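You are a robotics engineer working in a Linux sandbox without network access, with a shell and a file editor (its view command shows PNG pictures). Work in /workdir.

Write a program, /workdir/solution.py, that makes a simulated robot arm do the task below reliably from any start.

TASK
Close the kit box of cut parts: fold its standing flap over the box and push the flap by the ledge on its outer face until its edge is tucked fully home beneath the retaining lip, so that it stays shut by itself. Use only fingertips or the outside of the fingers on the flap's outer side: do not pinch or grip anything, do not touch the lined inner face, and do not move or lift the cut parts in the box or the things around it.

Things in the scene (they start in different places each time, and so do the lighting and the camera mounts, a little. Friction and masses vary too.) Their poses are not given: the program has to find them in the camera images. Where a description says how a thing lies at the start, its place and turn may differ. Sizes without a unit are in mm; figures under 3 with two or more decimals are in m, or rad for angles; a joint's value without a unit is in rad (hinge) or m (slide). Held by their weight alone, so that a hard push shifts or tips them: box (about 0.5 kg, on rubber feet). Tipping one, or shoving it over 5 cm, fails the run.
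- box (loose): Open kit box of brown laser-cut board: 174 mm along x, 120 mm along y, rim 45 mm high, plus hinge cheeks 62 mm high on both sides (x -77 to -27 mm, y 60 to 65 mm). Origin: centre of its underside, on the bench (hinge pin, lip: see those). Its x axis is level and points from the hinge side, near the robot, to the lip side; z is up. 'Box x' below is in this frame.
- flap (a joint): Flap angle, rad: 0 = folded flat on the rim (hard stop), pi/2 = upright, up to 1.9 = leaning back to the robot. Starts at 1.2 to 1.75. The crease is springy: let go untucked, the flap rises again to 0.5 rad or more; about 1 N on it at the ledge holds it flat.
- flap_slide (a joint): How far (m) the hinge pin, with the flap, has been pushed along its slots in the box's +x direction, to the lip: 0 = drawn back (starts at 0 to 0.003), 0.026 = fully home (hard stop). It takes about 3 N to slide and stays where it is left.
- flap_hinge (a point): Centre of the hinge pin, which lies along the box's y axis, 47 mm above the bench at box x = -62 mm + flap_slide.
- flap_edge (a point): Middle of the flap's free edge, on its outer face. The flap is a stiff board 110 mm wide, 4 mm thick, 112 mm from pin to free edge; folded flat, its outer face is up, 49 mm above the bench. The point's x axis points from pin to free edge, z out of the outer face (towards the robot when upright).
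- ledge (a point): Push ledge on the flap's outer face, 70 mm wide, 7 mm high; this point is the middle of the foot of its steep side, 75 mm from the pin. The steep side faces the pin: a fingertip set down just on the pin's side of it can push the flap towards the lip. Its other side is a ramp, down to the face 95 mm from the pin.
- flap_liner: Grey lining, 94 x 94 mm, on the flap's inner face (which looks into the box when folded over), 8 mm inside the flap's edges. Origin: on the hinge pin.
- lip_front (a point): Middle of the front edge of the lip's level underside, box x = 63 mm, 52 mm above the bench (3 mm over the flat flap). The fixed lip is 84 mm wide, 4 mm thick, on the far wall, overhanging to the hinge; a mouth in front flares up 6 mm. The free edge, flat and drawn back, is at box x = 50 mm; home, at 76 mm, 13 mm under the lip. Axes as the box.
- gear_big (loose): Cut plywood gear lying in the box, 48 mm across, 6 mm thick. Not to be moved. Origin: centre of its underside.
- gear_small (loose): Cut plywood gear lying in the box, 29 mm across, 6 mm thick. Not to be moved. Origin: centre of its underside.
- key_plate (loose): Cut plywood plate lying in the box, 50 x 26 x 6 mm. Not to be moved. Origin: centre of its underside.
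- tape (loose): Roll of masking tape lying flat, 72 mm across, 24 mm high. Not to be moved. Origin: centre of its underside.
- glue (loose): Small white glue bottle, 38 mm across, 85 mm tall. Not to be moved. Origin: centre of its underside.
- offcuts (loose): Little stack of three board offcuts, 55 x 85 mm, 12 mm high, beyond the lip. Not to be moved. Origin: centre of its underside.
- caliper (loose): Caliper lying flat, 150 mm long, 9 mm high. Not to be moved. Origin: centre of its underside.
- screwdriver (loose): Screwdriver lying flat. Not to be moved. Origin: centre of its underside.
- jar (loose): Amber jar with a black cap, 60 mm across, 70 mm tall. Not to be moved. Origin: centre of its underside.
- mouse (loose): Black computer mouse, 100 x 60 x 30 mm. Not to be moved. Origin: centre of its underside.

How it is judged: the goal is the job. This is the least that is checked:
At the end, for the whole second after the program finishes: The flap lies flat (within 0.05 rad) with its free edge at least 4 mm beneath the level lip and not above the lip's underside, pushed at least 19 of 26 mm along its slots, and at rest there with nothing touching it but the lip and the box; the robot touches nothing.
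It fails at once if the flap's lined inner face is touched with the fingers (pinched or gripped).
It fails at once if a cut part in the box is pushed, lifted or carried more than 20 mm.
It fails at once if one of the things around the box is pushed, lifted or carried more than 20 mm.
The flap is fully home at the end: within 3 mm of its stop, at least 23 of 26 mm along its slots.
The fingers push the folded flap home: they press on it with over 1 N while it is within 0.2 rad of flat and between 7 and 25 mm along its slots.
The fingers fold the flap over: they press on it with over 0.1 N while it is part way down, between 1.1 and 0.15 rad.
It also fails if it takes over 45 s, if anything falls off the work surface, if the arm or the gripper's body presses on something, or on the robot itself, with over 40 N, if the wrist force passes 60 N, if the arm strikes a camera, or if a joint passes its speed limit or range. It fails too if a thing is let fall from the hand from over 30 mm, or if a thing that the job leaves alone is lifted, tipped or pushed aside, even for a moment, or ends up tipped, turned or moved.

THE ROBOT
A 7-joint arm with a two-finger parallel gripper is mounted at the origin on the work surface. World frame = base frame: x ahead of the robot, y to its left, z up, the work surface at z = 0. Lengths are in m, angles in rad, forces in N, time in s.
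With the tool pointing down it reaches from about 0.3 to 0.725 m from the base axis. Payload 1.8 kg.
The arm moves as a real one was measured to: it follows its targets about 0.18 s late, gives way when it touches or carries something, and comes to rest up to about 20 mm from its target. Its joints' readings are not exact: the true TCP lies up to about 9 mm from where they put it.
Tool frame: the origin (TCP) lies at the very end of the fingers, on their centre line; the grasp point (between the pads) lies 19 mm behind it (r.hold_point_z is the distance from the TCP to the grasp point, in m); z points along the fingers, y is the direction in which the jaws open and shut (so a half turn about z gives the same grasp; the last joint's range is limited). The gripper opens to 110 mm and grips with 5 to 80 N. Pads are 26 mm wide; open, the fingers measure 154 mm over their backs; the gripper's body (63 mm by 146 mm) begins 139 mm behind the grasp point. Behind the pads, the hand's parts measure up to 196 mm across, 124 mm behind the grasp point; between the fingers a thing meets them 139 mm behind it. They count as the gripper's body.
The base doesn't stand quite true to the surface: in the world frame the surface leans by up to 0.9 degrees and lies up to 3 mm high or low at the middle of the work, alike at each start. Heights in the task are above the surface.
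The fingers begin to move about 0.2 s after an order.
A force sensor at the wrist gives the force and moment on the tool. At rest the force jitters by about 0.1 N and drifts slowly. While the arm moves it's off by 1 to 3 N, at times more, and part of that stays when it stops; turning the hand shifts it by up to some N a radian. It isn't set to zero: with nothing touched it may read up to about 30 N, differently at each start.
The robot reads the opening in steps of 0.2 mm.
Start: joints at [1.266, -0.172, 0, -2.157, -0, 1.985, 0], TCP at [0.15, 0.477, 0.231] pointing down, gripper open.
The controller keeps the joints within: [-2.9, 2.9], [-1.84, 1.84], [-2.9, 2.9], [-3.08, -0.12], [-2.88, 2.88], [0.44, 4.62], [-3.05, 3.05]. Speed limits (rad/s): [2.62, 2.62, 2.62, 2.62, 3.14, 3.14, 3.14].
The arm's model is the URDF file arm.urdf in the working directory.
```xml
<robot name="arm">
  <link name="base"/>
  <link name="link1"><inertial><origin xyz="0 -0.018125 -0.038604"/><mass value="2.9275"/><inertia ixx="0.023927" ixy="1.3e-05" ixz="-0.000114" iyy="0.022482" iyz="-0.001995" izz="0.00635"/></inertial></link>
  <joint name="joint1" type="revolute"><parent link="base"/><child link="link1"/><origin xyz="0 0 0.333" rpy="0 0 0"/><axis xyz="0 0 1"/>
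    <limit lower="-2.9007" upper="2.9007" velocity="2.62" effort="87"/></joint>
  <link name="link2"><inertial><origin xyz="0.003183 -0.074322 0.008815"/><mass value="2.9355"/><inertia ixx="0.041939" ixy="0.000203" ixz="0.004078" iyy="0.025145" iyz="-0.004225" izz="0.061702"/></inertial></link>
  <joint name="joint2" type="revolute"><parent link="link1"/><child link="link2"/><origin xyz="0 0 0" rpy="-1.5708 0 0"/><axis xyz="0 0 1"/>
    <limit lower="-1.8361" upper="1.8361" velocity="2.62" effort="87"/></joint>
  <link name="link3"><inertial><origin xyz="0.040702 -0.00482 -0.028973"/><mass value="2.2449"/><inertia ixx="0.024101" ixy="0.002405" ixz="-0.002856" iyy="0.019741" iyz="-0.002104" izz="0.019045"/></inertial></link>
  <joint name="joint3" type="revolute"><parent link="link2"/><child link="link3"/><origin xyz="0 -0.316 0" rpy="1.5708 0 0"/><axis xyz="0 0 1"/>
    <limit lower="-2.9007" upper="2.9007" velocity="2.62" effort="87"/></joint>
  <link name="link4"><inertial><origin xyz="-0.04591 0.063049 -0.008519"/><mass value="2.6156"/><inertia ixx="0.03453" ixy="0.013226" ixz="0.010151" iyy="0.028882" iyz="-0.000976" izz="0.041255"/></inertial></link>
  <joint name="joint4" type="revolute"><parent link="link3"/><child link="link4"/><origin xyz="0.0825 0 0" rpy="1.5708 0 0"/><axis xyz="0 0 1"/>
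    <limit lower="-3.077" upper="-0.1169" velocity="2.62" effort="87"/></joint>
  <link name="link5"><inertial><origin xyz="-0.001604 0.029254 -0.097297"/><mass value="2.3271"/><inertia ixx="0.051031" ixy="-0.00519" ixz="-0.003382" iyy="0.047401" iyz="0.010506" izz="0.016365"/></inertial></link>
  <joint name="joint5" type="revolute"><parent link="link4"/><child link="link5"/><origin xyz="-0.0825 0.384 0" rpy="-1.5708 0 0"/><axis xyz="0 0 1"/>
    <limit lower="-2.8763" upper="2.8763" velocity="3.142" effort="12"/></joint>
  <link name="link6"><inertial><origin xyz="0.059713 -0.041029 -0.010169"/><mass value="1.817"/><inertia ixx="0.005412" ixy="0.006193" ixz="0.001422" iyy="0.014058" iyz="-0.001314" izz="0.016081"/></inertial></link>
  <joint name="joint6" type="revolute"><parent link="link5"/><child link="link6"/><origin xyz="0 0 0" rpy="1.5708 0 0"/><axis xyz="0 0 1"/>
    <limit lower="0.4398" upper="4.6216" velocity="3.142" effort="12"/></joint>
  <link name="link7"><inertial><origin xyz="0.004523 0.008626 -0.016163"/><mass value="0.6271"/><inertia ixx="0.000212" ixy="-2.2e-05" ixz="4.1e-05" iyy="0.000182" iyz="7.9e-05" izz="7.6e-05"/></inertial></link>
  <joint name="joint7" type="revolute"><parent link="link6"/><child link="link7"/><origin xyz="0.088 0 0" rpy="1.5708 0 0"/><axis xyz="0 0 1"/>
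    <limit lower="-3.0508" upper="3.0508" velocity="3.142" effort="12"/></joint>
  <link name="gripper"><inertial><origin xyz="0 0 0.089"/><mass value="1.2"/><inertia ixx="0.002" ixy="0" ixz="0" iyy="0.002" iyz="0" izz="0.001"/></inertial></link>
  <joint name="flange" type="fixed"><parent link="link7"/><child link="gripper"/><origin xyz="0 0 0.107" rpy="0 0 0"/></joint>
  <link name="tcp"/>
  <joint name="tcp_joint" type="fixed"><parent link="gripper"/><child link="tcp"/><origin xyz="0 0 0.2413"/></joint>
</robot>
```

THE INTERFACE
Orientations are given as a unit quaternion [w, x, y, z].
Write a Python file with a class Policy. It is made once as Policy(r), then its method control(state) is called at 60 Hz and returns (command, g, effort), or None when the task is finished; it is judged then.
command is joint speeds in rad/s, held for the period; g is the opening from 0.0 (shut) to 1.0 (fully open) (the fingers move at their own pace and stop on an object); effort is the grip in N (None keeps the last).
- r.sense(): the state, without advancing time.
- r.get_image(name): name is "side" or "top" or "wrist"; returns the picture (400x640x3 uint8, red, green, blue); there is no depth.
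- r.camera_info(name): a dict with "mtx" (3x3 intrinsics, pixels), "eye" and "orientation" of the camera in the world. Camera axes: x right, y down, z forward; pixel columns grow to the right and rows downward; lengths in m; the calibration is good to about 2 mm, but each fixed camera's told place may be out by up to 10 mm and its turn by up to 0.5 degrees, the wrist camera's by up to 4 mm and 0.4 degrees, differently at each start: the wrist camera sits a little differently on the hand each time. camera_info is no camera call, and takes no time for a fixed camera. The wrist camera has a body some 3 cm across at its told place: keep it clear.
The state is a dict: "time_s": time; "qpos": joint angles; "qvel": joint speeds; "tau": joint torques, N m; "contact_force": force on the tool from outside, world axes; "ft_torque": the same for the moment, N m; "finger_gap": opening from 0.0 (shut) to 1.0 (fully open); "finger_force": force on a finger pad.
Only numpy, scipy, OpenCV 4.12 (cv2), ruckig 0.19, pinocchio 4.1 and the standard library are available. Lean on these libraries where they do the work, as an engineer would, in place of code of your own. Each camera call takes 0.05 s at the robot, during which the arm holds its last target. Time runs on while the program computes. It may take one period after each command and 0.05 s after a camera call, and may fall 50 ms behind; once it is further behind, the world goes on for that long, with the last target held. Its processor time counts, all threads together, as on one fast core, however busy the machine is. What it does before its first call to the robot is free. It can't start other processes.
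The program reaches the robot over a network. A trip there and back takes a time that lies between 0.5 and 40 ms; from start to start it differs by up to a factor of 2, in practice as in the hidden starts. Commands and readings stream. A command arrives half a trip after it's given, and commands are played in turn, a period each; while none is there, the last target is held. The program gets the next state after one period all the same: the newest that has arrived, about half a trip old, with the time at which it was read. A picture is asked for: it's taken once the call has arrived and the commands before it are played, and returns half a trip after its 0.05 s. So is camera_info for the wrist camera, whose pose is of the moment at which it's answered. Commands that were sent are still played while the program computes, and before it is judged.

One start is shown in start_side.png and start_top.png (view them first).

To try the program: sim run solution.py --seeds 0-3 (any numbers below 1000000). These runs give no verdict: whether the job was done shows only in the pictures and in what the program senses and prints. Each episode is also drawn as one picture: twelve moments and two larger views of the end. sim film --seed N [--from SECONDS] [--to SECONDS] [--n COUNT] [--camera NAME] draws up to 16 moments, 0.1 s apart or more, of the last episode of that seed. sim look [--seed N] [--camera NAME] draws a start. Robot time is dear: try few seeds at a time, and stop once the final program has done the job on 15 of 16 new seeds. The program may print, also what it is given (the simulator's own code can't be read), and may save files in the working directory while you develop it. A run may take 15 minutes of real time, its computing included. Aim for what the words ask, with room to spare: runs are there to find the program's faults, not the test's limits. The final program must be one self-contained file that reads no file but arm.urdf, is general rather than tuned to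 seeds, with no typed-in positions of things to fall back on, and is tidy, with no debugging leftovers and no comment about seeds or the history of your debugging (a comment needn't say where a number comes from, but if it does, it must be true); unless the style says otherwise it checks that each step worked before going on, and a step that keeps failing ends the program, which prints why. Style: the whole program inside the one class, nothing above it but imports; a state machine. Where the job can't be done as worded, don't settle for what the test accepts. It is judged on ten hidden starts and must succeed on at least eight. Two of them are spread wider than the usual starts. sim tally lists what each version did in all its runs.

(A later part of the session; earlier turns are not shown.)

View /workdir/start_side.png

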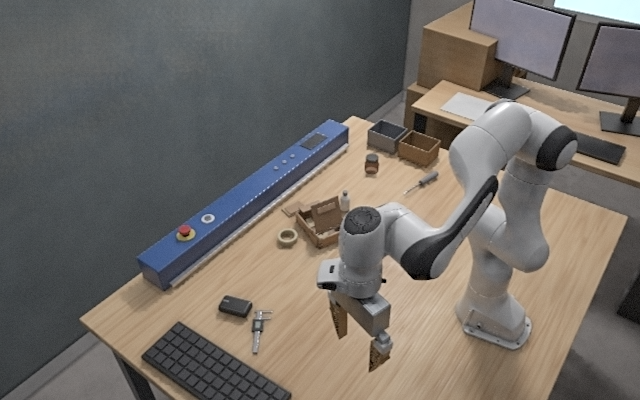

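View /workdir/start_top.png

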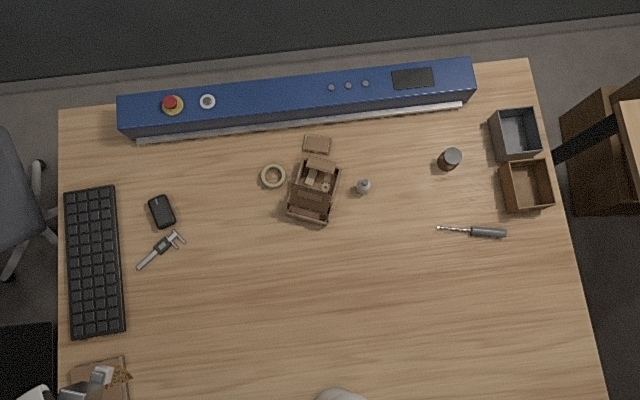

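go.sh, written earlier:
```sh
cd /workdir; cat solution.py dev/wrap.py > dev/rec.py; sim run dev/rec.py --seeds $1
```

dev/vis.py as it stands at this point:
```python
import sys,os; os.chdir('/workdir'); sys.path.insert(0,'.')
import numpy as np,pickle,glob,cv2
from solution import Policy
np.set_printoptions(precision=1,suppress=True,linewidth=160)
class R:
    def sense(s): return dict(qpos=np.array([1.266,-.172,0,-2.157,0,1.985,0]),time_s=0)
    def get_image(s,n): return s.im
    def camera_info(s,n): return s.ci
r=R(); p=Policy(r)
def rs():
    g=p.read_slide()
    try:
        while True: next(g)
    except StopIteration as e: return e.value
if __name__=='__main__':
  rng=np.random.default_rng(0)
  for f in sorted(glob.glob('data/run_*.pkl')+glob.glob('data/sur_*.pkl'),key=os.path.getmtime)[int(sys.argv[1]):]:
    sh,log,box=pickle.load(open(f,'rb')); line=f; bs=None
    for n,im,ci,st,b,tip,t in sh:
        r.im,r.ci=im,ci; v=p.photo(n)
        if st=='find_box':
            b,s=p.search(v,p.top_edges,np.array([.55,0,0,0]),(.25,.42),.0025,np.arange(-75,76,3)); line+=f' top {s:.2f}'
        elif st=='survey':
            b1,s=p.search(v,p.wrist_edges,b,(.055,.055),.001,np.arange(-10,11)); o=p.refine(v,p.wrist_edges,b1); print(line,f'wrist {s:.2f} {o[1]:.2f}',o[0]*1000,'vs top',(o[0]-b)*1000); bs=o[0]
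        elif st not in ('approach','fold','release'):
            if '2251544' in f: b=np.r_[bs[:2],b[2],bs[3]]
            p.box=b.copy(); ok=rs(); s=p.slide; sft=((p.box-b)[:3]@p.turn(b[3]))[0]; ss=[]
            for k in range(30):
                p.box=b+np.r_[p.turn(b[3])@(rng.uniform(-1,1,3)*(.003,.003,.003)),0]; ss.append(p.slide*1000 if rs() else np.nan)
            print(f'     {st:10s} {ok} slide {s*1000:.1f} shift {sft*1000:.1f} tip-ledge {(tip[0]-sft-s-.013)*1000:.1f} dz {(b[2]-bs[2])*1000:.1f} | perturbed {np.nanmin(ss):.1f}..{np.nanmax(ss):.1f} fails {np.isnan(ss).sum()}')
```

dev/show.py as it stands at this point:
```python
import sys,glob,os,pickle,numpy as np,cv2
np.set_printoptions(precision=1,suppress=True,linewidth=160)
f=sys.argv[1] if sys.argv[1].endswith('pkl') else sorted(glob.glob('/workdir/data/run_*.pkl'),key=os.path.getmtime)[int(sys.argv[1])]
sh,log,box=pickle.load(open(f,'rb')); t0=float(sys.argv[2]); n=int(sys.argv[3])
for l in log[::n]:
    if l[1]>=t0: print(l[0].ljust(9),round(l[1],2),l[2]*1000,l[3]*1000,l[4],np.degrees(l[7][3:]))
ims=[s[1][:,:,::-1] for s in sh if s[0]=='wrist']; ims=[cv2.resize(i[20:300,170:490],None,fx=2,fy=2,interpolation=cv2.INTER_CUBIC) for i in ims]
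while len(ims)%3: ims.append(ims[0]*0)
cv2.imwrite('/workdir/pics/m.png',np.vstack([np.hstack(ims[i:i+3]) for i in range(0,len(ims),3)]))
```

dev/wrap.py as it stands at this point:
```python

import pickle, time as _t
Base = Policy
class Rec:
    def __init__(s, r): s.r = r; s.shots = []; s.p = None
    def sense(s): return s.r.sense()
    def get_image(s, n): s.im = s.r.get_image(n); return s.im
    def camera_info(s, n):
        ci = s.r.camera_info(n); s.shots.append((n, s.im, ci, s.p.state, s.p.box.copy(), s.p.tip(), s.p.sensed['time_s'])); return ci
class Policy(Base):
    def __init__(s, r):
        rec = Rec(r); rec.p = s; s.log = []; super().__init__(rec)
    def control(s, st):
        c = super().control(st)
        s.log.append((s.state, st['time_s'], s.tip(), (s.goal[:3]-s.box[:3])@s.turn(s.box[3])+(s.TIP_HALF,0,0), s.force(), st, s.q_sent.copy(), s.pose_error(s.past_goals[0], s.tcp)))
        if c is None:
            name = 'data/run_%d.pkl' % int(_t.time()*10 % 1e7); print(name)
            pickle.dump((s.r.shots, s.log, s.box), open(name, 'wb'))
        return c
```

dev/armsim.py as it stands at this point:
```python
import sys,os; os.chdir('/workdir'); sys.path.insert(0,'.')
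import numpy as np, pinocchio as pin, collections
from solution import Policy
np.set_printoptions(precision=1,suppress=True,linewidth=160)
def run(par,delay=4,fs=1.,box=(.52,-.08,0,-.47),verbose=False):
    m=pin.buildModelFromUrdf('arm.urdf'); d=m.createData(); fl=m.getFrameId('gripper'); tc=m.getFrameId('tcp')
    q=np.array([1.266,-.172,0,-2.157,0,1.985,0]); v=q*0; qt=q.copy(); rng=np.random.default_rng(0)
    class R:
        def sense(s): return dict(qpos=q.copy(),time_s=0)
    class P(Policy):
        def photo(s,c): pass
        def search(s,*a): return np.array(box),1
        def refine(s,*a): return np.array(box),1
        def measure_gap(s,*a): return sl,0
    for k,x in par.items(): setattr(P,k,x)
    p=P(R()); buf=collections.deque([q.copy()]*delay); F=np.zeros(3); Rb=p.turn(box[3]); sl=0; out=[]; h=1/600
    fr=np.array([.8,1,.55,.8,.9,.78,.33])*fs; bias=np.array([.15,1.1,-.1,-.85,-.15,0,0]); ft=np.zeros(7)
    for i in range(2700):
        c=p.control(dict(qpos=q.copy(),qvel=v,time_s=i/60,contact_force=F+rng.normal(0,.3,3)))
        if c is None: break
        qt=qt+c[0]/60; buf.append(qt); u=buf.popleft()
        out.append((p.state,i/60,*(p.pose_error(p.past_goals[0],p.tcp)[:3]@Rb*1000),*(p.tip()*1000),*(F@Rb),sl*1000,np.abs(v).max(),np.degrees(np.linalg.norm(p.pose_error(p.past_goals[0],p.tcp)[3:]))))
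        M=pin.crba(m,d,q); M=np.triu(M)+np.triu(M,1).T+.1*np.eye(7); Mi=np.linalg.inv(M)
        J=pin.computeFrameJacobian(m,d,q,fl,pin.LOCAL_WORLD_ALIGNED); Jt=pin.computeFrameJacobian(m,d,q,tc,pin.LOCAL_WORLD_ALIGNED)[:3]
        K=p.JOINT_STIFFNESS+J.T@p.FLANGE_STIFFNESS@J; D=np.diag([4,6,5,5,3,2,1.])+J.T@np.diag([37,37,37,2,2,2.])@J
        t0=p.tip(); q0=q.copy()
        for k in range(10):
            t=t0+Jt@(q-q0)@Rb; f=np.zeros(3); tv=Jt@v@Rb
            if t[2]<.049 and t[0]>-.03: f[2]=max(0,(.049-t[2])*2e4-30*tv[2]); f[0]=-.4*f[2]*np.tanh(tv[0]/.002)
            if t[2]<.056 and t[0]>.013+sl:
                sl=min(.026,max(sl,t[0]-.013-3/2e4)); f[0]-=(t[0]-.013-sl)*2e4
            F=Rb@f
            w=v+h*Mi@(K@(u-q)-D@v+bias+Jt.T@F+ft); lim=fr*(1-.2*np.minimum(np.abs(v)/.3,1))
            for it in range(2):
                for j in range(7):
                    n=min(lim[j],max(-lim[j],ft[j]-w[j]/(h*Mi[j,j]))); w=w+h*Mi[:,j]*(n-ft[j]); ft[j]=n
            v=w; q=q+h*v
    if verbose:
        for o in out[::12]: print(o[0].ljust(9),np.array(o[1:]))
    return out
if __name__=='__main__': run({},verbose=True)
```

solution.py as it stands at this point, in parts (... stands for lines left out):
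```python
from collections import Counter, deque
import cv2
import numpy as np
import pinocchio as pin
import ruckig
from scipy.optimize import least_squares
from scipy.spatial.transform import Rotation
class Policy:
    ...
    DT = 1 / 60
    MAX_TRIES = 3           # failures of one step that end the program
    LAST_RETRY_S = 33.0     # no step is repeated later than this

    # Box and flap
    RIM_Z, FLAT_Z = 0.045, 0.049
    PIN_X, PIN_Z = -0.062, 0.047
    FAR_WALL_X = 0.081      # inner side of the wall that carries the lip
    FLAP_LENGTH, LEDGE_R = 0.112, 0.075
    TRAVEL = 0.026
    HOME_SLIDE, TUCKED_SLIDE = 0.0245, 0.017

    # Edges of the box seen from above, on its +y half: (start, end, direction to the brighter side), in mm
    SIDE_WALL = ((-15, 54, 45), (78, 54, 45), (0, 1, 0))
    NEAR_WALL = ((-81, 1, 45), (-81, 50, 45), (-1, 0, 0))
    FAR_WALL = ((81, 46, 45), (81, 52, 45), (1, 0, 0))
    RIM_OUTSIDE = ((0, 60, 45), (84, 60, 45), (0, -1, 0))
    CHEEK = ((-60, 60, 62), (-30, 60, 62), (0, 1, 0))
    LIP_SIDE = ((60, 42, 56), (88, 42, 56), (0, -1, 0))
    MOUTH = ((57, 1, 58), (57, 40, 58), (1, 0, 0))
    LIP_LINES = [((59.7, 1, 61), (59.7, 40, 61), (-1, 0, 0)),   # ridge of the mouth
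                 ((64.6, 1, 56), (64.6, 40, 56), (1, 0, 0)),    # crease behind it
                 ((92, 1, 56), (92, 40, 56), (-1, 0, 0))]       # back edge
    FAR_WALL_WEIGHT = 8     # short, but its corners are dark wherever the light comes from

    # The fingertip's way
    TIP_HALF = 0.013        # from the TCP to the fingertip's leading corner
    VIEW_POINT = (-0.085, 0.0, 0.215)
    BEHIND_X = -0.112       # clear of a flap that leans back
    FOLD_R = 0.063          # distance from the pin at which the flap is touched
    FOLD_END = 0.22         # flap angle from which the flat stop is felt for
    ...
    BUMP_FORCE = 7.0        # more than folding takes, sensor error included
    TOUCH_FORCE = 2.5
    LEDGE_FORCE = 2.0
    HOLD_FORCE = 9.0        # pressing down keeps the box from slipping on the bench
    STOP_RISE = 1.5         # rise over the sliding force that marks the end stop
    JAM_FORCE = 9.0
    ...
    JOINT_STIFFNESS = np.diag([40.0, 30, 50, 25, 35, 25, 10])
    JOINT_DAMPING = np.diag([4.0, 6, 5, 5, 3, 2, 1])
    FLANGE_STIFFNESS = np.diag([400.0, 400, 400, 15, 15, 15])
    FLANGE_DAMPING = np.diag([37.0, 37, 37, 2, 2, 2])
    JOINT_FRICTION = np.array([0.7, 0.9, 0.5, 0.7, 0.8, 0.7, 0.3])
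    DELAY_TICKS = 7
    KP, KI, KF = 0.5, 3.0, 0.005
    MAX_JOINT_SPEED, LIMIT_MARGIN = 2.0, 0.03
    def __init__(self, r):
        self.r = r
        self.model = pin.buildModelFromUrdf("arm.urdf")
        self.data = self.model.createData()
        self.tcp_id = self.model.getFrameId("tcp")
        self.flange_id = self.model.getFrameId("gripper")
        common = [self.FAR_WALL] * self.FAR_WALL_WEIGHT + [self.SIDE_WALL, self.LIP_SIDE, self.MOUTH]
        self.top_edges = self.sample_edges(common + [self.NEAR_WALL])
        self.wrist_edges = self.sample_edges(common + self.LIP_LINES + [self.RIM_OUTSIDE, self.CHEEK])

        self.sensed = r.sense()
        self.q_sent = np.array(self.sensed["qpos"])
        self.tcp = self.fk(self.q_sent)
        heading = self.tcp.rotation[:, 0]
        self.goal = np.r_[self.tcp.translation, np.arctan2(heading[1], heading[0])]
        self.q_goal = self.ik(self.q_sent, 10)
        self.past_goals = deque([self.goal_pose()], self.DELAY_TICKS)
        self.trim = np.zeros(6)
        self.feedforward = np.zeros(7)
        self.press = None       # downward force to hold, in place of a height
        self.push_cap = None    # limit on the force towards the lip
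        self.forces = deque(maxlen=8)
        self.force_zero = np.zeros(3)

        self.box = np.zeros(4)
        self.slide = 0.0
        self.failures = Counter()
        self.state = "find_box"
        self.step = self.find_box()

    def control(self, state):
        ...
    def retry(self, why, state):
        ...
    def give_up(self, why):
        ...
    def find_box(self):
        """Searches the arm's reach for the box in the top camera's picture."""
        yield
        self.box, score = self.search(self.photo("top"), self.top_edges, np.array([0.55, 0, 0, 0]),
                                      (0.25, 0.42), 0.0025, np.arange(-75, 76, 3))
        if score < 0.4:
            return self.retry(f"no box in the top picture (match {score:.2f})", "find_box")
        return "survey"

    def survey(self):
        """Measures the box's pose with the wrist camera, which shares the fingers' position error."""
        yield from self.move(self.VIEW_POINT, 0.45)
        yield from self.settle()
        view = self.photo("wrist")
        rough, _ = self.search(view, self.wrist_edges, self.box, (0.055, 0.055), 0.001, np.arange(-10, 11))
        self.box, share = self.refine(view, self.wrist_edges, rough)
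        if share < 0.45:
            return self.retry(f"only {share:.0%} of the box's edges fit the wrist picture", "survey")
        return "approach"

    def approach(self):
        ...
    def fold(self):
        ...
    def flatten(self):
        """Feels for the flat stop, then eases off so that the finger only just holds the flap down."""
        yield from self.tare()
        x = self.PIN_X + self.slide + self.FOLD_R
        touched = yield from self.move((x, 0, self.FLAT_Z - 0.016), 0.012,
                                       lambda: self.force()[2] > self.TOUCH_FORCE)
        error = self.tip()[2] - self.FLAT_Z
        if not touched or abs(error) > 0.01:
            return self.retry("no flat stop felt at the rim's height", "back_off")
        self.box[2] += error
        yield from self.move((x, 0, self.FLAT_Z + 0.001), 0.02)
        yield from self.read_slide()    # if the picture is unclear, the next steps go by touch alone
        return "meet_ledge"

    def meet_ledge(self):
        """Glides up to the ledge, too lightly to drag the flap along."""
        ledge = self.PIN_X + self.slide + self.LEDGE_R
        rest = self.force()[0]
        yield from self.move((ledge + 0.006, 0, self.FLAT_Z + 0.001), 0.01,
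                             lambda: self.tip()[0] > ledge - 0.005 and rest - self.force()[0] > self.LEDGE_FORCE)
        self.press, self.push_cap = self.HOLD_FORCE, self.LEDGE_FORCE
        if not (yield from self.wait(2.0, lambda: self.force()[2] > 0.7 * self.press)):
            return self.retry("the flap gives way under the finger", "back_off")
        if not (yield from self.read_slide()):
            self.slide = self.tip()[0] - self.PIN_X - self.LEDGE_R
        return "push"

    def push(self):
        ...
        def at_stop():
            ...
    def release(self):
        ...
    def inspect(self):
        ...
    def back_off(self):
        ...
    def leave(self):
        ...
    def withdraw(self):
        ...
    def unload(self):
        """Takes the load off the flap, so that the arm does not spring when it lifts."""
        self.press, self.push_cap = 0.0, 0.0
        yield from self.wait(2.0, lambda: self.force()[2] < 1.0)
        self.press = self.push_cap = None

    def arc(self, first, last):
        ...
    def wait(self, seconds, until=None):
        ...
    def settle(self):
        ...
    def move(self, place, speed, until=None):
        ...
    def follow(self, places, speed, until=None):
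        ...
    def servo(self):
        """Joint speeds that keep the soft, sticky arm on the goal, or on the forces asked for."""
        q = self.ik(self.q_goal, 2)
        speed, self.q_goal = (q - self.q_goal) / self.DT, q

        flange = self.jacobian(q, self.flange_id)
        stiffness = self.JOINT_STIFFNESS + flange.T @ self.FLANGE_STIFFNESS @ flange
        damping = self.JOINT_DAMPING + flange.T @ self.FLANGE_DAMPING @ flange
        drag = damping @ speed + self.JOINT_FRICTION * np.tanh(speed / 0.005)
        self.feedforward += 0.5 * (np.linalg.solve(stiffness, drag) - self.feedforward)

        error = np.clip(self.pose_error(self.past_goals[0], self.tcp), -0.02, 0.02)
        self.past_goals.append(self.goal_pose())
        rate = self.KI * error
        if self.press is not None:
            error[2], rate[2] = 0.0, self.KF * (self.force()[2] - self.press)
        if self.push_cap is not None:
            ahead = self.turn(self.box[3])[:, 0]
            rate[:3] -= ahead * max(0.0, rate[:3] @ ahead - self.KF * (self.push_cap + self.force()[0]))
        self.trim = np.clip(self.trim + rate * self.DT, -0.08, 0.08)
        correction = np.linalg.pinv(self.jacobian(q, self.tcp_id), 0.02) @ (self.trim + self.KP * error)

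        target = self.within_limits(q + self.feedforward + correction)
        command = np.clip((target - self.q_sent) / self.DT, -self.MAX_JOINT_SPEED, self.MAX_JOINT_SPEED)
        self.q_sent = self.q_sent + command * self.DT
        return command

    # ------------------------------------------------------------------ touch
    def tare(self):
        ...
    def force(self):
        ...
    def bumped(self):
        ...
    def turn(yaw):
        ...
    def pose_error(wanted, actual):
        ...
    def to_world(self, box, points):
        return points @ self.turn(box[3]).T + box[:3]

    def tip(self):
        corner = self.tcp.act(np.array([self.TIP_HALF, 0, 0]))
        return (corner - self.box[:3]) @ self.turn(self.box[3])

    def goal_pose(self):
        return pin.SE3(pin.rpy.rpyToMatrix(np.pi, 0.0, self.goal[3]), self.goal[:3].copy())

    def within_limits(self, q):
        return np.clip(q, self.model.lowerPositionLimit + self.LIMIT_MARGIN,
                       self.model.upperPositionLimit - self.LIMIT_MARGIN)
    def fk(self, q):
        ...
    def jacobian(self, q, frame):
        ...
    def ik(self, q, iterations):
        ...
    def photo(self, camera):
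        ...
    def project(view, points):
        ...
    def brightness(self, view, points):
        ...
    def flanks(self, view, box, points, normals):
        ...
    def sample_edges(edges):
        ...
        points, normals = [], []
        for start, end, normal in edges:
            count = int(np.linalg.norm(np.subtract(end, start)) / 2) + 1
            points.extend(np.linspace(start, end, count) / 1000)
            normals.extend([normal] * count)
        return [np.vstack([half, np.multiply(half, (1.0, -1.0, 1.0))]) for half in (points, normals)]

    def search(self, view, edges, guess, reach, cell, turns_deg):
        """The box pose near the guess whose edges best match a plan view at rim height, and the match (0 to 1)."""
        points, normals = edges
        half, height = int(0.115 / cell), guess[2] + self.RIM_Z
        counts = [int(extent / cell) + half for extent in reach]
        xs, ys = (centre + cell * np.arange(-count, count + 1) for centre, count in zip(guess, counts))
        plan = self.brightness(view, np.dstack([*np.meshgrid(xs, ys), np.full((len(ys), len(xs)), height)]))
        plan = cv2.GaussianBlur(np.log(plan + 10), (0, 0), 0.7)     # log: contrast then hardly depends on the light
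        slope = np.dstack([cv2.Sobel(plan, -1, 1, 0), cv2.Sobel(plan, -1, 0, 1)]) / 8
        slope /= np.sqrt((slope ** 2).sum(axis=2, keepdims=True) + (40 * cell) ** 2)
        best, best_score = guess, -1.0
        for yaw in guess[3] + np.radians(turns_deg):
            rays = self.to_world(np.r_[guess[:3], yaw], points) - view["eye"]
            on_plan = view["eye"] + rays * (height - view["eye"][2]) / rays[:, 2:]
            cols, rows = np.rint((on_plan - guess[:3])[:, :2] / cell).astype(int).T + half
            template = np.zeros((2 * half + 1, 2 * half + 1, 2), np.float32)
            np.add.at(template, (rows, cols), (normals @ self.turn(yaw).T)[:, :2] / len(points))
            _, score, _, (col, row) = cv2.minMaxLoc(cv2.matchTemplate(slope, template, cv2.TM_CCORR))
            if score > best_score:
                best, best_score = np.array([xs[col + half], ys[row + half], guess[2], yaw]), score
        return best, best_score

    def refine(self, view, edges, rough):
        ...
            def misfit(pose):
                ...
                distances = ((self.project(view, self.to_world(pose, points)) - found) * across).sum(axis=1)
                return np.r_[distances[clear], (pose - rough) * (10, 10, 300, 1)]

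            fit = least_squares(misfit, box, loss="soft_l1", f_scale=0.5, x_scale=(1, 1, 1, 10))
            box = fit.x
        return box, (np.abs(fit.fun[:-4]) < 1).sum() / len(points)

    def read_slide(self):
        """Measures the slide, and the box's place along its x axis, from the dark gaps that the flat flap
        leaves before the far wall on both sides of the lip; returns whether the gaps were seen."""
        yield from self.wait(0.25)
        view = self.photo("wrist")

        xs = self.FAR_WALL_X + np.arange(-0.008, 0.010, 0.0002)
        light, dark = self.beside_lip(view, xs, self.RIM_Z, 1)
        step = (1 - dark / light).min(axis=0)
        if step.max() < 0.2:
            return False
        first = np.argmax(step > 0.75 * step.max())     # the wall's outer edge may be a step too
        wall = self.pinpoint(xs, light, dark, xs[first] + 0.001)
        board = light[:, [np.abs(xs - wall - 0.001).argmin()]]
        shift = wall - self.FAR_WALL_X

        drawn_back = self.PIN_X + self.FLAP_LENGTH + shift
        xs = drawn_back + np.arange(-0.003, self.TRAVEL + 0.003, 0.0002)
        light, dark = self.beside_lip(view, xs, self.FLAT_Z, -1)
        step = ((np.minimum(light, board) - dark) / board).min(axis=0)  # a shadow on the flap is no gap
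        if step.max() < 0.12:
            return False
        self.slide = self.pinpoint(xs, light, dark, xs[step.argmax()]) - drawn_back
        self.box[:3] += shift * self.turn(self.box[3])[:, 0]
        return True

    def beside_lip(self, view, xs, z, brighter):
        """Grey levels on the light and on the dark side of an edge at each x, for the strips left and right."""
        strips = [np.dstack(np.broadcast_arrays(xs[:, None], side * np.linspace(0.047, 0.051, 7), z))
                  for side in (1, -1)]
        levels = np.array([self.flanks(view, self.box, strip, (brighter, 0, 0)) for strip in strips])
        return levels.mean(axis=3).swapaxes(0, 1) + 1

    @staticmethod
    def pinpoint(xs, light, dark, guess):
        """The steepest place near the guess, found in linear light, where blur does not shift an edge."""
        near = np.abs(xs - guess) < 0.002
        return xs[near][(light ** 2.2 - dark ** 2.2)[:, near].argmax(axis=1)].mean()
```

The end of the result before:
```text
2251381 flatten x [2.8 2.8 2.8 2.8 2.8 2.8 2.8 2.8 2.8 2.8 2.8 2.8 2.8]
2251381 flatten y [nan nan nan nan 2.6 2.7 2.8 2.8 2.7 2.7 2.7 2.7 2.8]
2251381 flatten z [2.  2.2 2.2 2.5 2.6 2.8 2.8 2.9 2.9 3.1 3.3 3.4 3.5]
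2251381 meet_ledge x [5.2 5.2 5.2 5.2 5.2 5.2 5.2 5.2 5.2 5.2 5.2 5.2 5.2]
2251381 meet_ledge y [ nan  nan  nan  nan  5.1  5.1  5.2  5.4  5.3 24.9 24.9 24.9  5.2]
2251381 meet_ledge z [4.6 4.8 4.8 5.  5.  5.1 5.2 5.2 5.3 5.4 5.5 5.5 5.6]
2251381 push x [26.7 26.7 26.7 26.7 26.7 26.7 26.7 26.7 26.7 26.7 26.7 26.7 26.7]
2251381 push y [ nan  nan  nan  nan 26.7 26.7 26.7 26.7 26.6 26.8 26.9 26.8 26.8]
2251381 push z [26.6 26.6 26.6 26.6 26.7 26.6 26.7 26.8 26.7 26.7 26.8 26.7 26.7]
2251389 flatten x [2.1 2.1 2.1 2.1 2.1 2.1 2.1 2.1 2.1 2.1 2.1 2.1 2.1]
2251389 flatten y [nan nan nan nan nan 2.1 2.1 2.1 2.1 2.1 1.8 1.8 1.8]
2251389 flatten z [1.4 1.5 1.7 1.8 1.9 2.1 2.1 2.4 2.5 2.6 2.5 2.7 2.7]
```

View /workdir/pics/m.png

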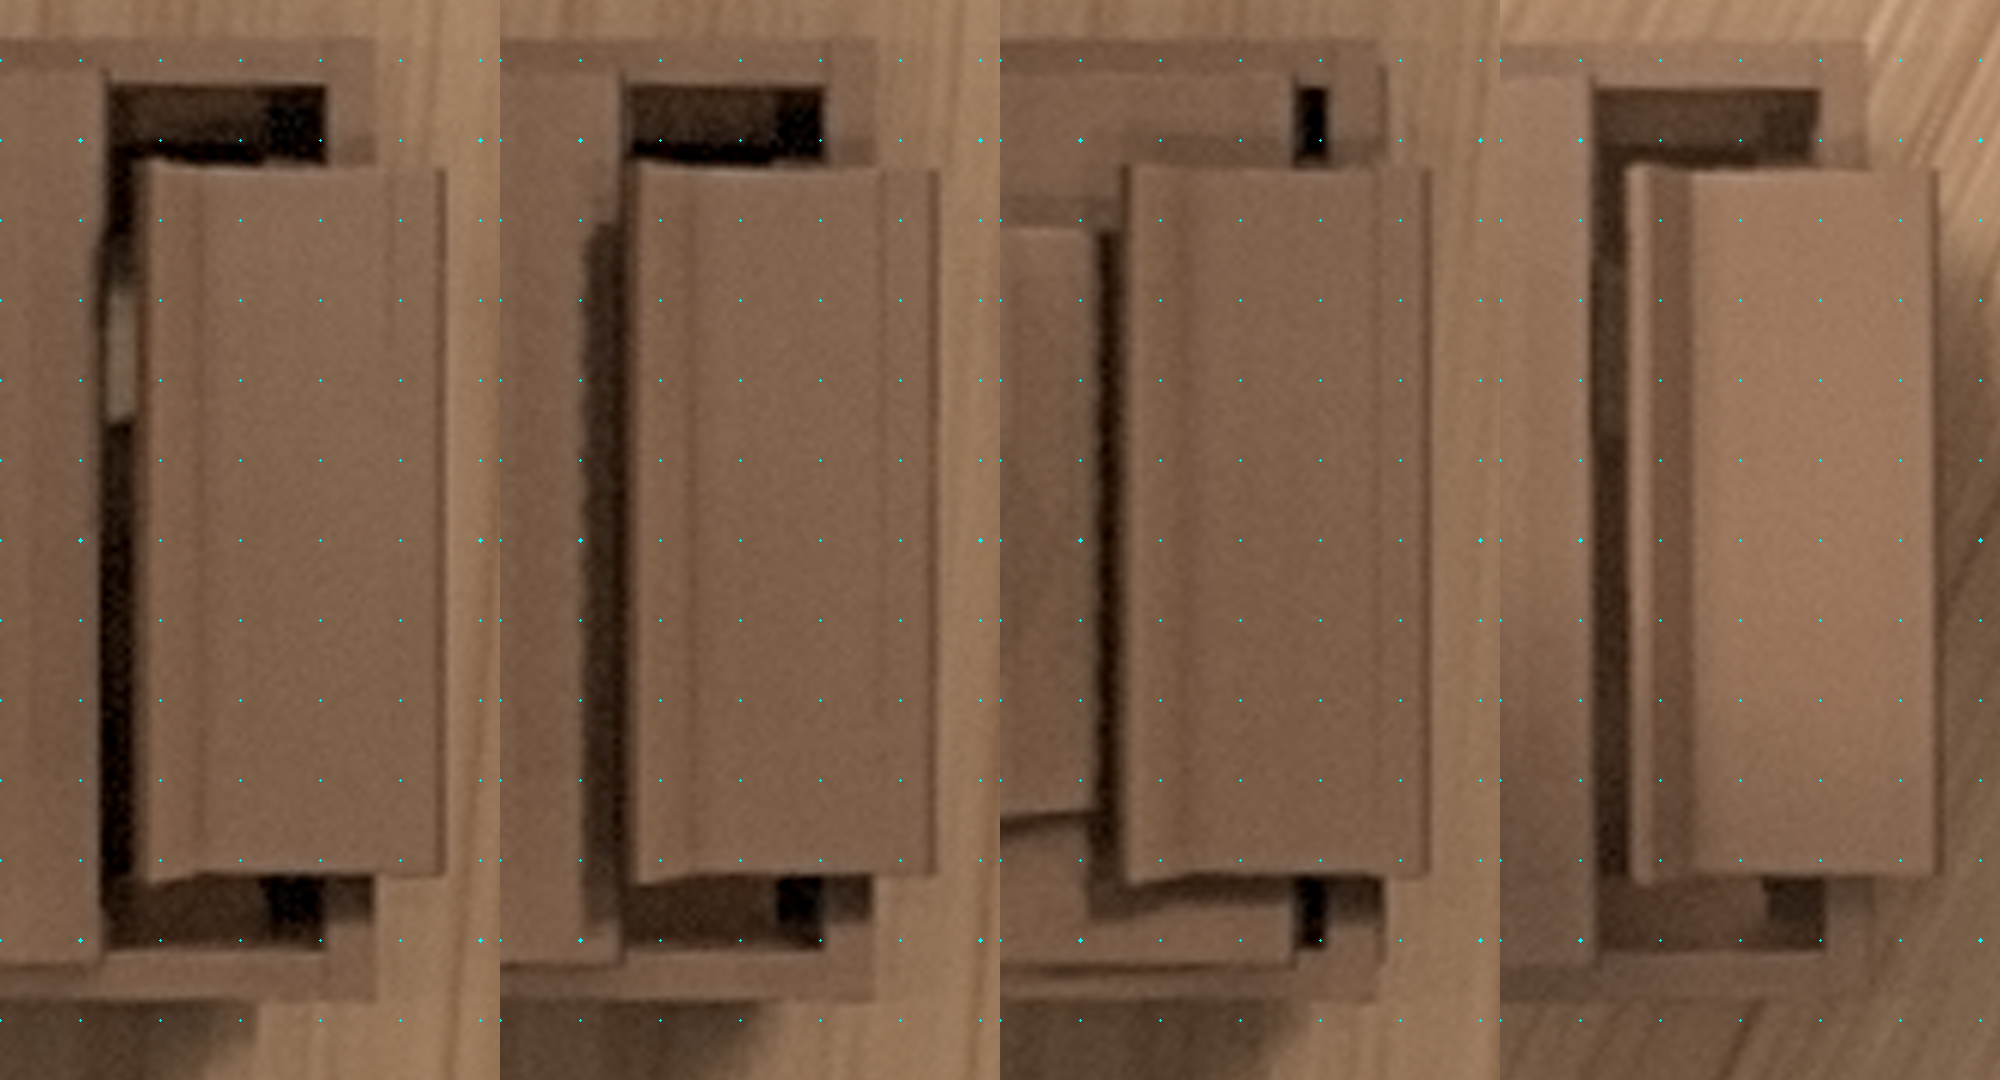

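```bash
cd /workdir; python3 - <<'E'
s=open('solution.py').read()
def rep(a,b):
    global s
    assert s.count(a)==1,a
    s=s.replace(a,b)
rep('''    FAR_WALL_WEIGHT = 8 ''','''    CORNER_SIDES = [((76.5, 54, 45), (80.5, 54, 45), (0, 1, 0)),    # the parts of the side wall and the lip's
                    ((76.5, 42, 56), (80.5, 42, 56), (0, -1, 0))]   # side that border the gap of a shut flap
    FAR_WALL_WEIGHT = 8 ''')
rep('''self.CHEEK])
''','''self.CHEEK])
        self.corner_edges = self.sample_edges([self.FAR_WALL] + self.CORNER_SIDES)
''')
rep("cell, turns_deg):","cell, turns_deg, faint):")
rep('''        """The box pose near the guess whose edges best match a plan view at rim height, and the match (0 to 1)."""''',
'''        """The box pose near the guess whose edges best match a plan view at rim height, and the match (0 to 1).

        Edges count less where the log brightness changes by under `faint` per cell.
        """''')
rep("(40 * cell) ** 2","faint ** 2")
rep("0.7)     # log: contrast then hardly depends on the light","0.7)")
rep("(0.25, 0.42), 0.0025, np.arange(-75, 76, 3))","reach=(0.25, 0.42), cell=0.0025, turns_deg=range(-75, 76, 3), faint=0.1)")
rep("self.box, (0.055, 0.055), 0.001, np.arange(-10, 11))","self.box,\n                               reach=(0.055, 0.055), cell=0.001, turns_deg=range(-10, 11), faint=0.04)")
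a=s.index("    def read_slide")
s=s[:a]+'''    def read_slide(self):
        """Measures the slide, and the box's place anew, from the dark gaps that the flat flap leaves before
        the far wall on both sides of the lip; returns whether the gaps were seen."""
        yield from self.wait(0.25)
        view = self.photo("wrist")
        box, score = self.search(view, self.corner_edges, self.box,
                                 reach=(0.013, 0.01), cell=0.001, turns_deg=[0], faint=0.12)
        if score < 0.4:
            return False

        xs = self.FAR_WALL_X + np.arange(-0.002, 0.002, 0.0002)
        light, dark = self.beside_lip(view, box, xs, self.RIM_Z, 1)
        box[:3] += (xs[(light - dark).argmax(axis=1)].mean() - self.FAR_WALL_X) * self.turn(box[3])[:, 0]
        board = light.max()

        slides = np.arange(-0.003, self.TRAVEL + 0.003, 0.0002)
        light, dark = self.beside_lip(view, box, self.PIN_X + self.FLAP_LENGTH + slides, self.FLAT_Z, -1)
        drop = (np.minimum(light, board) - dark).mean(axis=0) / board   # a shadow's edge ends on board, not below it
        if drop.max() < 0.15:
            return False
        near = np.abs(slides - slides[drop.argmax()]) < 0.002
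        self.slide, self.box = slides[near][(light - dark)[:, near].argmax(axis=1)].mean(), box
        return True

    def beside_lip(self, view, box, xs, z, brighter):
        """Light on the bright and on the dark side of an edge at each x, in strips left and right of the lip.

        The grey levels are turned into linear light, in which blur does not shift an edge.
        """
        strips = [np.dstack(np.broadcast_arrays(xs[:, None], side * np.linspace(0.048, 0.052, 7), z))
                  for side in (1, -1)]
        levels = np.array([self.flanks(view, box, strip, (brighter, 0, 0)) for strip in strips])
        return levels.mean(axis=3).swapaxes(0, 1) ** 2.2
'''
open('solution.py','w').write(s)
s=open('dev/vis.py').read()
s=s.replace("np.arange(-75,76,3))","np.arange(-75,76,3),.1)").replace("np.arange(-10,11))","np.arange(-10,11),.04)").replace("(.003,.003,.003)","(.006,.005,.004)")
s=s.replace("ok=rs(); s=p.slide;","cs=p.search(v,p.corner_edges,b,(.013,.01),.001,[0],.12)[1]; ok=rs(); s=p.slide; dy=((p.box-b)[:3]@p.turn(b[3]))[1];").replace("{ok} slide","{ok} {cs:.2f} dy {dy*1000:.1f} slide")
open('dev/vis.py','w').write(s)
E
python3 dev/vis.py 0 | grep -v sur_
```

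```text
data/run_2248810.pkl top 0.77 wrist 0.83 0.81 [ 511.4  -81.3    5.6 -485.4] vs top [ -1.1  -6.3   5.6 -14.2]
     flatten    True 0.89 dy 1.3 slide 3.7 shift -2.0 tip-ledge -12.0 dz -0.6 | perturbed 3.2..4.3 fails 0
     push       True 0.84 dy 0.6 slide 26.9 shift 5.0 tip-ledge 1.9 dz -0.6 | perturbed 26.7..27.0 fails 0
data/run_2251381.pkl top 0.67 wrist 0.59 0.58 [ 546.9 -166.3    4.1   79. ] vs top [ -0.6  -1.3   4.1 -25.7]
     flatten    True 0.90 dy 3.1 slide 2.9 shift -0.1 tip-ledge -15.4 dz -1.8 | perturbed 2.2..3.4 fails 0
     meet_ledge True 0.90 dy 3.1 slide 5.4 shift -0.4 tip-ledge -0.1 dz -1.8 | perturbed 4.7..5.8 fails 0
     push       True 0.82 dy 3.0 slide 26.6 shift -0.1 tip-ledge -0.0 dz -1.8 | perturbed 26.6..26.8 fails 0
     inspect    True 0.83 dy 2.0 slide 26.1 shift -0.1 tip-ledge -16.4 dz -1.8 | perturbed 25.9..26.3 fails 0
data/run_2251389.pkl top 0.74 wrist 0.76 0.81 [630.8 192.7   6.8 448.6] vs top [ 13.3 -17.3   6.8  29.7]
     flatten    True 0.85 dy 2.7 slide 1.8 shift -0.3 tip-ledge -13.7 dz -2.6 | perturbed 1.5..2.3 fails 0
     meet_ledge True 0.88 dy 2.7 slide 4.3 shift -0.1 tip-ledge 1.8 dz -2.6 | perturbed 3.8..4.8 fails 0
     push       True 0.80 dy 2.2 slide 26.4 shift -0.2 tip-ledge 1.7 dz -2.6 | perturbed 26.3..26.5 fails 0
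     push       True 0.78 dy 2.2 slide 26.7 shift -0.2 tip-ledge 1.4 dz -2.6 | perturbed 26.6..26.8 fails 0
     inspect    True 0.75 dy 1.3 slide 26.0 shift 0.2 tip-ledge -15.5 dz -2.6 | perturbed 26.0..26.2 fails 0
data/run_2251544.pkl top 0.70 wrist 0.72 0.77 [ 555.8   33.9    5.  -416.2] vs top [-4.2 -8.6  5.   2.7]
     flatten    True 0.92 dy 1.9 slide 1.5 shift -2.5 tip-ledge -11.7 dz -2.1 | perturbed 1.0..1.9 fails 0
     flatten    True 0.92 dy 1.9 slide 1.7 shift -2.6 tip-ledge -11.8 dz -2.1 | perturbed 1.1..2.2 fails 0
     flatten    True 0.93 dy 1.9 slide 1.9 shift -3.0 tip-ledge -11.1 dz -1.7 | perturbed 1.2..2.4 fails 0
     flatten    True 0.94 dy 1.9 slide 1.9 shift -3.0 tip-ledge -11.2 dz -1.7 | perturbed 1.4..2.2 fails 0
     flatten    True 0.93 dy 1.9 slide 1.5 shift -2.5 tip-ledge -11.1 dz -1.7 | perturbed 1.0..2.1 fails 0
     flatten    True 0.94 dy 1.9 slide 1.5 shift -2.6 tip-ledge -11.0 dz -1.7 | perturbed 1.1..2.1 fails 0
```

```bash
cd /workdir; sed -i 's/HOME_SLIDE, TUCKED_SLIDE = 0.0245, 0.017/HOME_SLIDE, TUCKED_SLIDE = 0.025, 0.017/' solution.py
cat > dev/sum.py <<'E'
import sys,glob,os,pickle,numpy as np
for f in sorted(glob.glob('/workdir/data/run_*.pkl'),key=os.path.getmtime)[int(sys.argv[1]):]:
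    sh,log,box=pickle.load(open(f,'rb')); o=f[-11:]
    for st in ('approach','fold','flatten','meet_ledge','push','release'):
        F=np.array([l[4] for l in log if l[0]==st]); 
        if st=='approach': F=F[-100:]
        if len(F): o+=f' | {st} x {-F[:,0].min():.1f}/{-np.median(F[:,0]):.1f}/{-F[:,0].max():.1f} y {np.abs(F[:,1]).max():.1f} z {F[:,2].max():.1f}'
    print(o)
E
sed -i "s#int(_t.time()\*10 % 1e7)#int(_t.time()*1000 % 1e9)#" dev/wrap.py
bash dev/go.sh 2,6,7,12 | grep -v drawn; python3 dev/vis.py -4; python3 dev/sum.py -4
```

```text
seed 2: ran (23.38 s, 0.55 s of it while the program computed)
  peaks (forces smoothed over 0.04 s; joint_speed as a share of its limit): {'wrist_N': 12.07, 'joint_speed': 0.33}
  printed:
    Box closed: the flap rests 26.4 mm along its slots
    data/run_225781943.pkl
seed 6: ran (23.37 s, 0.54 s of it while the program computed)
  peaks (forces smoothed over 0.04 s; joint_speed as a share of its limit): {'wrist_N': 12.04, 'joint_speed': 0.36}
  printed:
    Box closed: the flap rests 26.4 mm along its slots
    data/run_225781534.pkl
seed 7: ran (22.79 s, 0.54 s of it while the program computed)
  peaks (forces smoothed over 0.04 s; joint_speed as a share of its limit): {'wrist_N': 11.98, 'joint_speed': 0.32}
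  printed:
    Box closed: the flap rests 26.6 mm along its slots
    data/run_225783058.pkl
seed 12: ran (22.76 s, 0.55 s of it while the program computed)
  peaks (forces smoothed over 0.04 s; joint_speed as a share of its limit): {'wrist_N': 12.19, 'joint_speed': 0.35}
  printed:
    Box closed: the flap rests 26.1 mm along its slots
    data/run_225781100.pkl
4 run
data/run_225781100.pkl top 0.72 wrist 0.72 0.69 [ 518.1   53.8    8.4 -324.8] vs top [ 10.6  -8.7   8.4 -10.6]
     flatten    True 0.86 dy 1.3 slide 2.2 shift -2.5 tip-ledge -12.0 dz -4.9 | perturbed 1.7..2.6 fails 0
     meet_ledge True 0.87 dy -0.0 slide 4.8 shift -0.3 tip-ledge -0.6 dz -4.9 | perturbed 3.8..5.4 fails 0
     push       True 0.79 dy -0.0 slide 26.7 shift -0.3 tip-ledge -1.4 dz -4.9 | perturbed 26.5..26.7 fails 0
     inspect    True 0.83 dy -0.6 slide 26.1 shift 0.6 tip-ledge -18.8 dz -4.9 | perturbed 26.0..26.2 fails 0
data/run_225781534.pkl top 0.75 wrist 0.72 0.76 [ 636.3   21.3    7.7 -128.3] vs top [ 11.3  -3.7   7.7 -23.6]
     flatten    True 0.81 dy 2.6 slide 3.3 shift -2.0 tip-ledge -13.6 dz -4.5 | perturbed 2.9..3.8 fails 0
     meet_ledge True 0.84 dy -1.0 slide 6.1 shift 0.0 tip-ledge 0.7 dz -4.5 | perturbed 5.6..6.6 fails 0
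     push       True 0.77 dy 0.0 slide 26.6 shift -0.3 tip-ledge 0.6 dz -4.5 | perturbed 26.4..26.6 fails 0
     inspect    True 0.80 dy -0.9 slide 26.4 shift 0.5 tip-ledge -17.1 dz -4.5 | perturbed 26.2..26.5 fails 0
data/run_225781943.pkl top 0.70 wrist 0.72 0.77 [ 555.8   33.9    5.  -416.2] vs top [-4.2 -8.6  5.   2.7]
     flatten    True 0.93 dy 1.9 slide 1.5 shift -2.5 tip-ledge -11.4 dz -1.7 | perturbed 1.0..2.0 fails 0
     meet_ledge True 0.93 dy -0.0 slide 3.1 shift -0.1 tip-ledge 2.7 dz -1.7 | perturbed 2.6..3.6 fails 0
     push       True 0.88 dy -0.0 slide 26.7 shift -0.1 tip-ledge 2.5 dz -1.7 | perturbed 26.5..26.7 fails 0
     inspect    True 0.86 dy -0.9 slide 26.4 shift 0.4 tip-ledge -14.8 dz -1.7 | perturbed 26.3..26.5 fails 0
data/run_225783058.pkl top 0.64 wrist 0.70 0.61 [ 566.3  132.2    5.8 -275.4] vs top [ 11.3  -0.3   5.8 -13.6]
     flatten    True 0.91 dy 1.1 slide 2.4 shift -2.8 tip-ledge -12.1 dz -1.9 | perturbed 1.9..2.8 fails 0
     meet_ledge True 0.90 dy -0.3 slide 4.3 shift -0.4 tip-ledge 0.2 dz -1.9 | perturbed 3.7..4.7 fails 0
     push       True 0.84 dy -0.0 slide 26.4 shift -0.1 tip-ledge 0.3 dz -1.9 | perturbed 26.2..26.6 fails 0
     inspect    True 0.83 dy -1.0 slide 26.6 shift 0.1 tip-ledge -16.5 dz -1.9 | perturbed 26.5..26.8 fails 0
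5781100.pkl | approach x 0.9/0.0/-0.3 y 0.5 z 1.2 | fold x 0.8/0.1/-0.7 y 1.0 z 0.9 | flatten x 0.8/-0.0/-0.5 y 0.9 z 3.6 | meet_ledge x 2.8/1.0/0.3 y 2.3 z 9.1 | push x 4.9/2.8/-0.1 y 3.5 z 10.1 | release x 0.6/-0.1/-0.6 y 3.3 z 7.3
5781534.pkl | approach x 0.9/-0.0/-1.0 y 0.7 z 1.2 | fold x 0.7/0.0/-1.3 y 0.9 z 1.3 | flatten x 0.9/0.1/-0.7 y 0.3 z 3.8 | meet_ledge x 2.8/1.0/-0.0 y 1.0 z 8.8 | push x 5.1/2.7/-0.0 y 1.7 z 10.4 | release x 0.7/0.0/-1.2 y 0.9 z 7.4
5781943.pkl | approach x 1.0/-0.1/-0.7 y 1.1 z -0.0 | fold x 1.2/0.2/-0.3 y 0.8 z 1.3 | flatten x 0.4/-0.0/-0.5 y 0.9 z 3.9 | meet_ledge x 3.0/0.8/-0.1 y 2.3 z 9.5 | push x 5.1/2.6/0.1 y 3.3 z 9.9 | release x 0.8/0.0/-0.6 y 2.3 z 7.2
5783058.pkl | approach x 0.4/0.0/-0.5 y 1.0 z 1.0 | fold x 0.7/0.1/-0.7 y 1.1 z 0.8 | flatten x 0.1/-0.1/-1.1 y 0.7 z 3.9 | meet_ledge x 2.6/1.0/-0.4 y 1.9 z 9.7 | push x 4.9/2.4/-0.2 y 2.2 z 10.1 | release x 0.4/-0.2/-1.3 y 1.5 z 7.4
```

```bash
cd /workdir; python3 - <<'E'
s=open('solution.py').read()
def rep(a,b):
    global s
    assert s.count(a)==1,a
    s=s.replace(a,b)
a=s.index("        error = np.clip(self.pose_error"); b=s.index("        target = self.within_limits")
s=s[:a]+'''        axes = np.kron(np.eye(2), self.turn(self.box[3]))   # errors are handled in the box's axes
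        error = np.clip(self.pose_error(self.past_goals[0], self.tcp) @ axes, -0.02, 0.02)
        self.past_goals.append(self.goal_pose())
        rate, force = self.KI * error, self.force()
        if self.press is not None:
            error[1:3] = 0.0
            rate[0] = min(rate[0], self.KF * (force[0] + self.push_cap))
            rate[1:3] = self.KF * (force[1:] - (0.0, self.press))
        self.trim = np.clip(self.trim + axes @ rate * self.DT, -0.08, 0.08)
        correction = np.linalg.pinv(self.jacobian(q, self.tcp_id), 0.02) @ (self.trim + self.KP * axes @ error)

'''+s[b:]
rep('''        self.press = None       # downward force to hold, in place of a height
        self.push_cap = None    # limit on the force towards the lip
''','''        self.press = None       # downward force to hold, yielding sideways; None: just follow the goal
        self.push_cap = 0.0     # limit on the force towards the lip while pressing
''')
rep("self.press = self.push_cap = None","self.press = None")
rep("abs(error) > 0.01:","abs(error) > 0.012:")
rep('''        return "meet_ledge"
''','''        if self.tip()[0] > self.ledge_x() + 0.003:
            return self.retry("the fingertip came down on the ledge", "back_off")
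        return "meet_ledge"
''')
rep("        ledge = self.PIN_X + self.slide + self.LEDGE_R\n        rest = self.force()[0]\n","        ledge, rest = self.ledge_x(), self.force()[0]\n")
rep("self.slide = self.tip()[0] - self.PIN_X - self.LEDGE_R","self.slide += self.tip()[0] - self.ledge_x()")
rep('''    def goal_pose(self):''','''    def ledge_x(self):
        return self.PIN_X + self.slide + self.LEDGE_R

    def goal_pose(self):''')
open('solution.py','w').write(s)
s=open('dev/armsim.py').read()
s=s.replace("def search(s,*a)","def search(s,*a,**k)").replace("        def measure_gap(s,*a): return sl,0\n","        def read_slide(s):\n            yield from s.wait(.25)\n            s.slide=sl; return True\n")
s=s.replace("    if verbose:","    Q.append(None)\n    if verbose:").replace("        qt=qt+c[0]/60;","        Q.append(q.copy()); qt=qt+c[0]/60;").replace("def run(","Q=[]\ndef run(")
s=s[:s.index("if __name__")]+'''if __name__=='__main__':
    for box,dl,fs in (((.42,0,0,0),4,1),((.40,.1,0,.8),7,1),((.45,-.3,0,.8),4,1.4),((.45,.3,0,-.8),7,.6),((.72,0,0,0),7,1),((.68,-.28,0,-.7),3,1),((.68,.28,0,.7),7,1.4)):
        Q.clear(); o=run({},dl,fs,box); A=np.array([x[1:] for x in o]); q=np.array(Q[:-1]); k=np.array([x[0] in('fold','flatten') for x in o])
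        print(box,dl,fs,'T',A[-1,0].round(1),'foldErr',np.abs(A[k,1:4]).max().round(1),'vmax',A[:,11].max().round(2),'Fx',A[:,7].min().round(1),'q4',q[:,3].min().round(2),q[:,3].max().round(2),'q7',np.abs(q[:,6]).max().round(2))
'''
open('dev/armsim.py','w').write(s)
E
python3 dev/armsim.py
cat solution.py dev/wrap.py > dev/fault.py; cat >> dev/fault.py <<'E'
    n = 0
    def push(s):
        s.n += 1
        if s.n == 1: s.slide += 0.014     # believes it is nearer home than it is
        if s.n == 2:                      # stops short and lets go
            s.push_cap = 9.
            yield from s.move((s.tip()[0] + 0.0205 - s.slide, 0, s.FLAT_Z), 0.009)
            yield from s.wait(0.3)
            return "release"
        return (yield from super().push())
E
sim run dev/fault.py --seeds 9;  python3 dev/vis.py -1; python3 dev/sum.py -1
```

```text
Box closed: the flap rests 26.0 mm along its slots
(0.42, 0, 0, 0) 4 1 T 20.6 foldErr 3.1 vmax 1.28 Fx -10.3 q4 -2.94 -2.16 q7 0.16
Box closed: the flap rests 26.0 mm along its slots
(0.4, 0.1, 0, 0.8) 7 1 T 21.0 foldErr 3.0 vmax 1.34 Fx -9.6 q4 -2.9 -2.16 q7 0.78
Box closed: the flap rests 26.0 mm along its slots
(0.45, -0.3, 0, 0.8) 4 1.4 T 21.8 foldErr 2.8 vmax 1.69 Fx -8.8 q4 -2.77 -2.08 q7 1.63
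Box closed: the flap rests 26.0 mm along its slots
(0.45, 0.3, 0, -0.8) 7 0.6 T 20.6 foldErr 6.6 vmax 1.47 Fx -9.6 q4 -2.25 -2.08 q7 1.63
Box closed: the flap rests 26.0 mm along its slots
(0.72, 0, 0, 0) 7 1 T 21.4 foldErr 5.0 vmax 0.99 Fx -10.3 q4 -2.36 -1.26 q7 0.09
Box closed: the flap rests 26.0 mm along its slots
(0.68, -0.28, 0, -0.7) 3 1 T 22.4 foldErr 2.2 vmax 1.03 Fx -10.0 q4 -2.5 -1.13 q7 0.37
Box closed: the flap rests 26.0 mm along its slots
(0.68, 0.28, 0, 0.7) 7 1.4 T 21.5 foldErr 4.6 vmax 0.91 Fx -10.4 q4 -2.2 -1.15 q7 0.37
seed 9: ran (34.55 s, 0.51 s of it while the program computed)
  peaks (forces smoothed over 0.04 s; joint_speed as a share of its limit): {'wrist_N': 12.64, 'joint_speed': 0.47}
  printed:
    push: the flap stopped 15.2 mm along its slots; trying again
    inspect: the flap rests 20.2 mm along its slots; trying again
    Box closed: the flap rests 26.3 mm along its slots
    data/run_225861222.pkl
seed 9 drawn, picture: /workdir/pics/film_24_9.png
1 run
data/run_225861222.pkl top 0.66 wrist 0.73 0.77 [ 560.5 -149.1    5.3  276.1] vs top [ -2.  -14.1   5.3  14.3]
     flatten    True 0.82 dy 4.1 slide 2.7 shift 0.2 tip-ledge -15.5 dz -2.8 | perturbed 2.1..3.1 fails 0
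     meet_ledge True 0.83 dy 0.0 slide 4.2 shift 0.1 tip-ledge -0.2 dz -2.8 | perturbed 3.6..4.8 fails 0
     push       True 0.82 dy 0.3 slide 15.2 shift -0.1 tip-ledge -0.2 dz -2.8 | perturbed 14.9..15.5 fails 0
     inspect    True 0.85 dy -1.9 slide 20.2 shift -0.2 tip-ledge -15.8 dz -2.8 | perturbed 20.0..20.4 fails 0
     flatten    True 0.83 dy 1.2 slide 20.5 shift 0.1 tip-ledge -12.5 dz -2.8 | perturbed 20.1..20.8 fails 0
     meet_ledge True 0.85 dy 0.0 slide 22.8 shift 0.2 tip-ledge -0.3 dz -2.8 | perturbed 22.6..23.0 fails 0
     push       True 0.77 dy -0.1 slide 26.4 shift 3.8 tip-ledge -0.3 dz -2.8 | perturbed 26.2..26.6 fails 0
     inspect    True 0.76 dy -1.0 slide 26.3 shift 0.0 tip-ledge -20.2 dz -2.8 | perturbed 26.3..26.5 fails 0
5861222.pkl | approach x 0.3/-0.2/-1.0 y 0.8 z 0.5 | fold x 1.1/0.4/-0.1 y 0.8 z 1.2 | flatten x 0.9/0.1/-0.4 y 0.8 z 4.7 | meet_ledge x 2.8/1.1/0.2 y 2.0 z 9.8 | push x 6.6/2.6/-0.0 y 2.0 z 11.1 | release x 2.7/-0.1/-1.6 y 1.0 z 10.7
```

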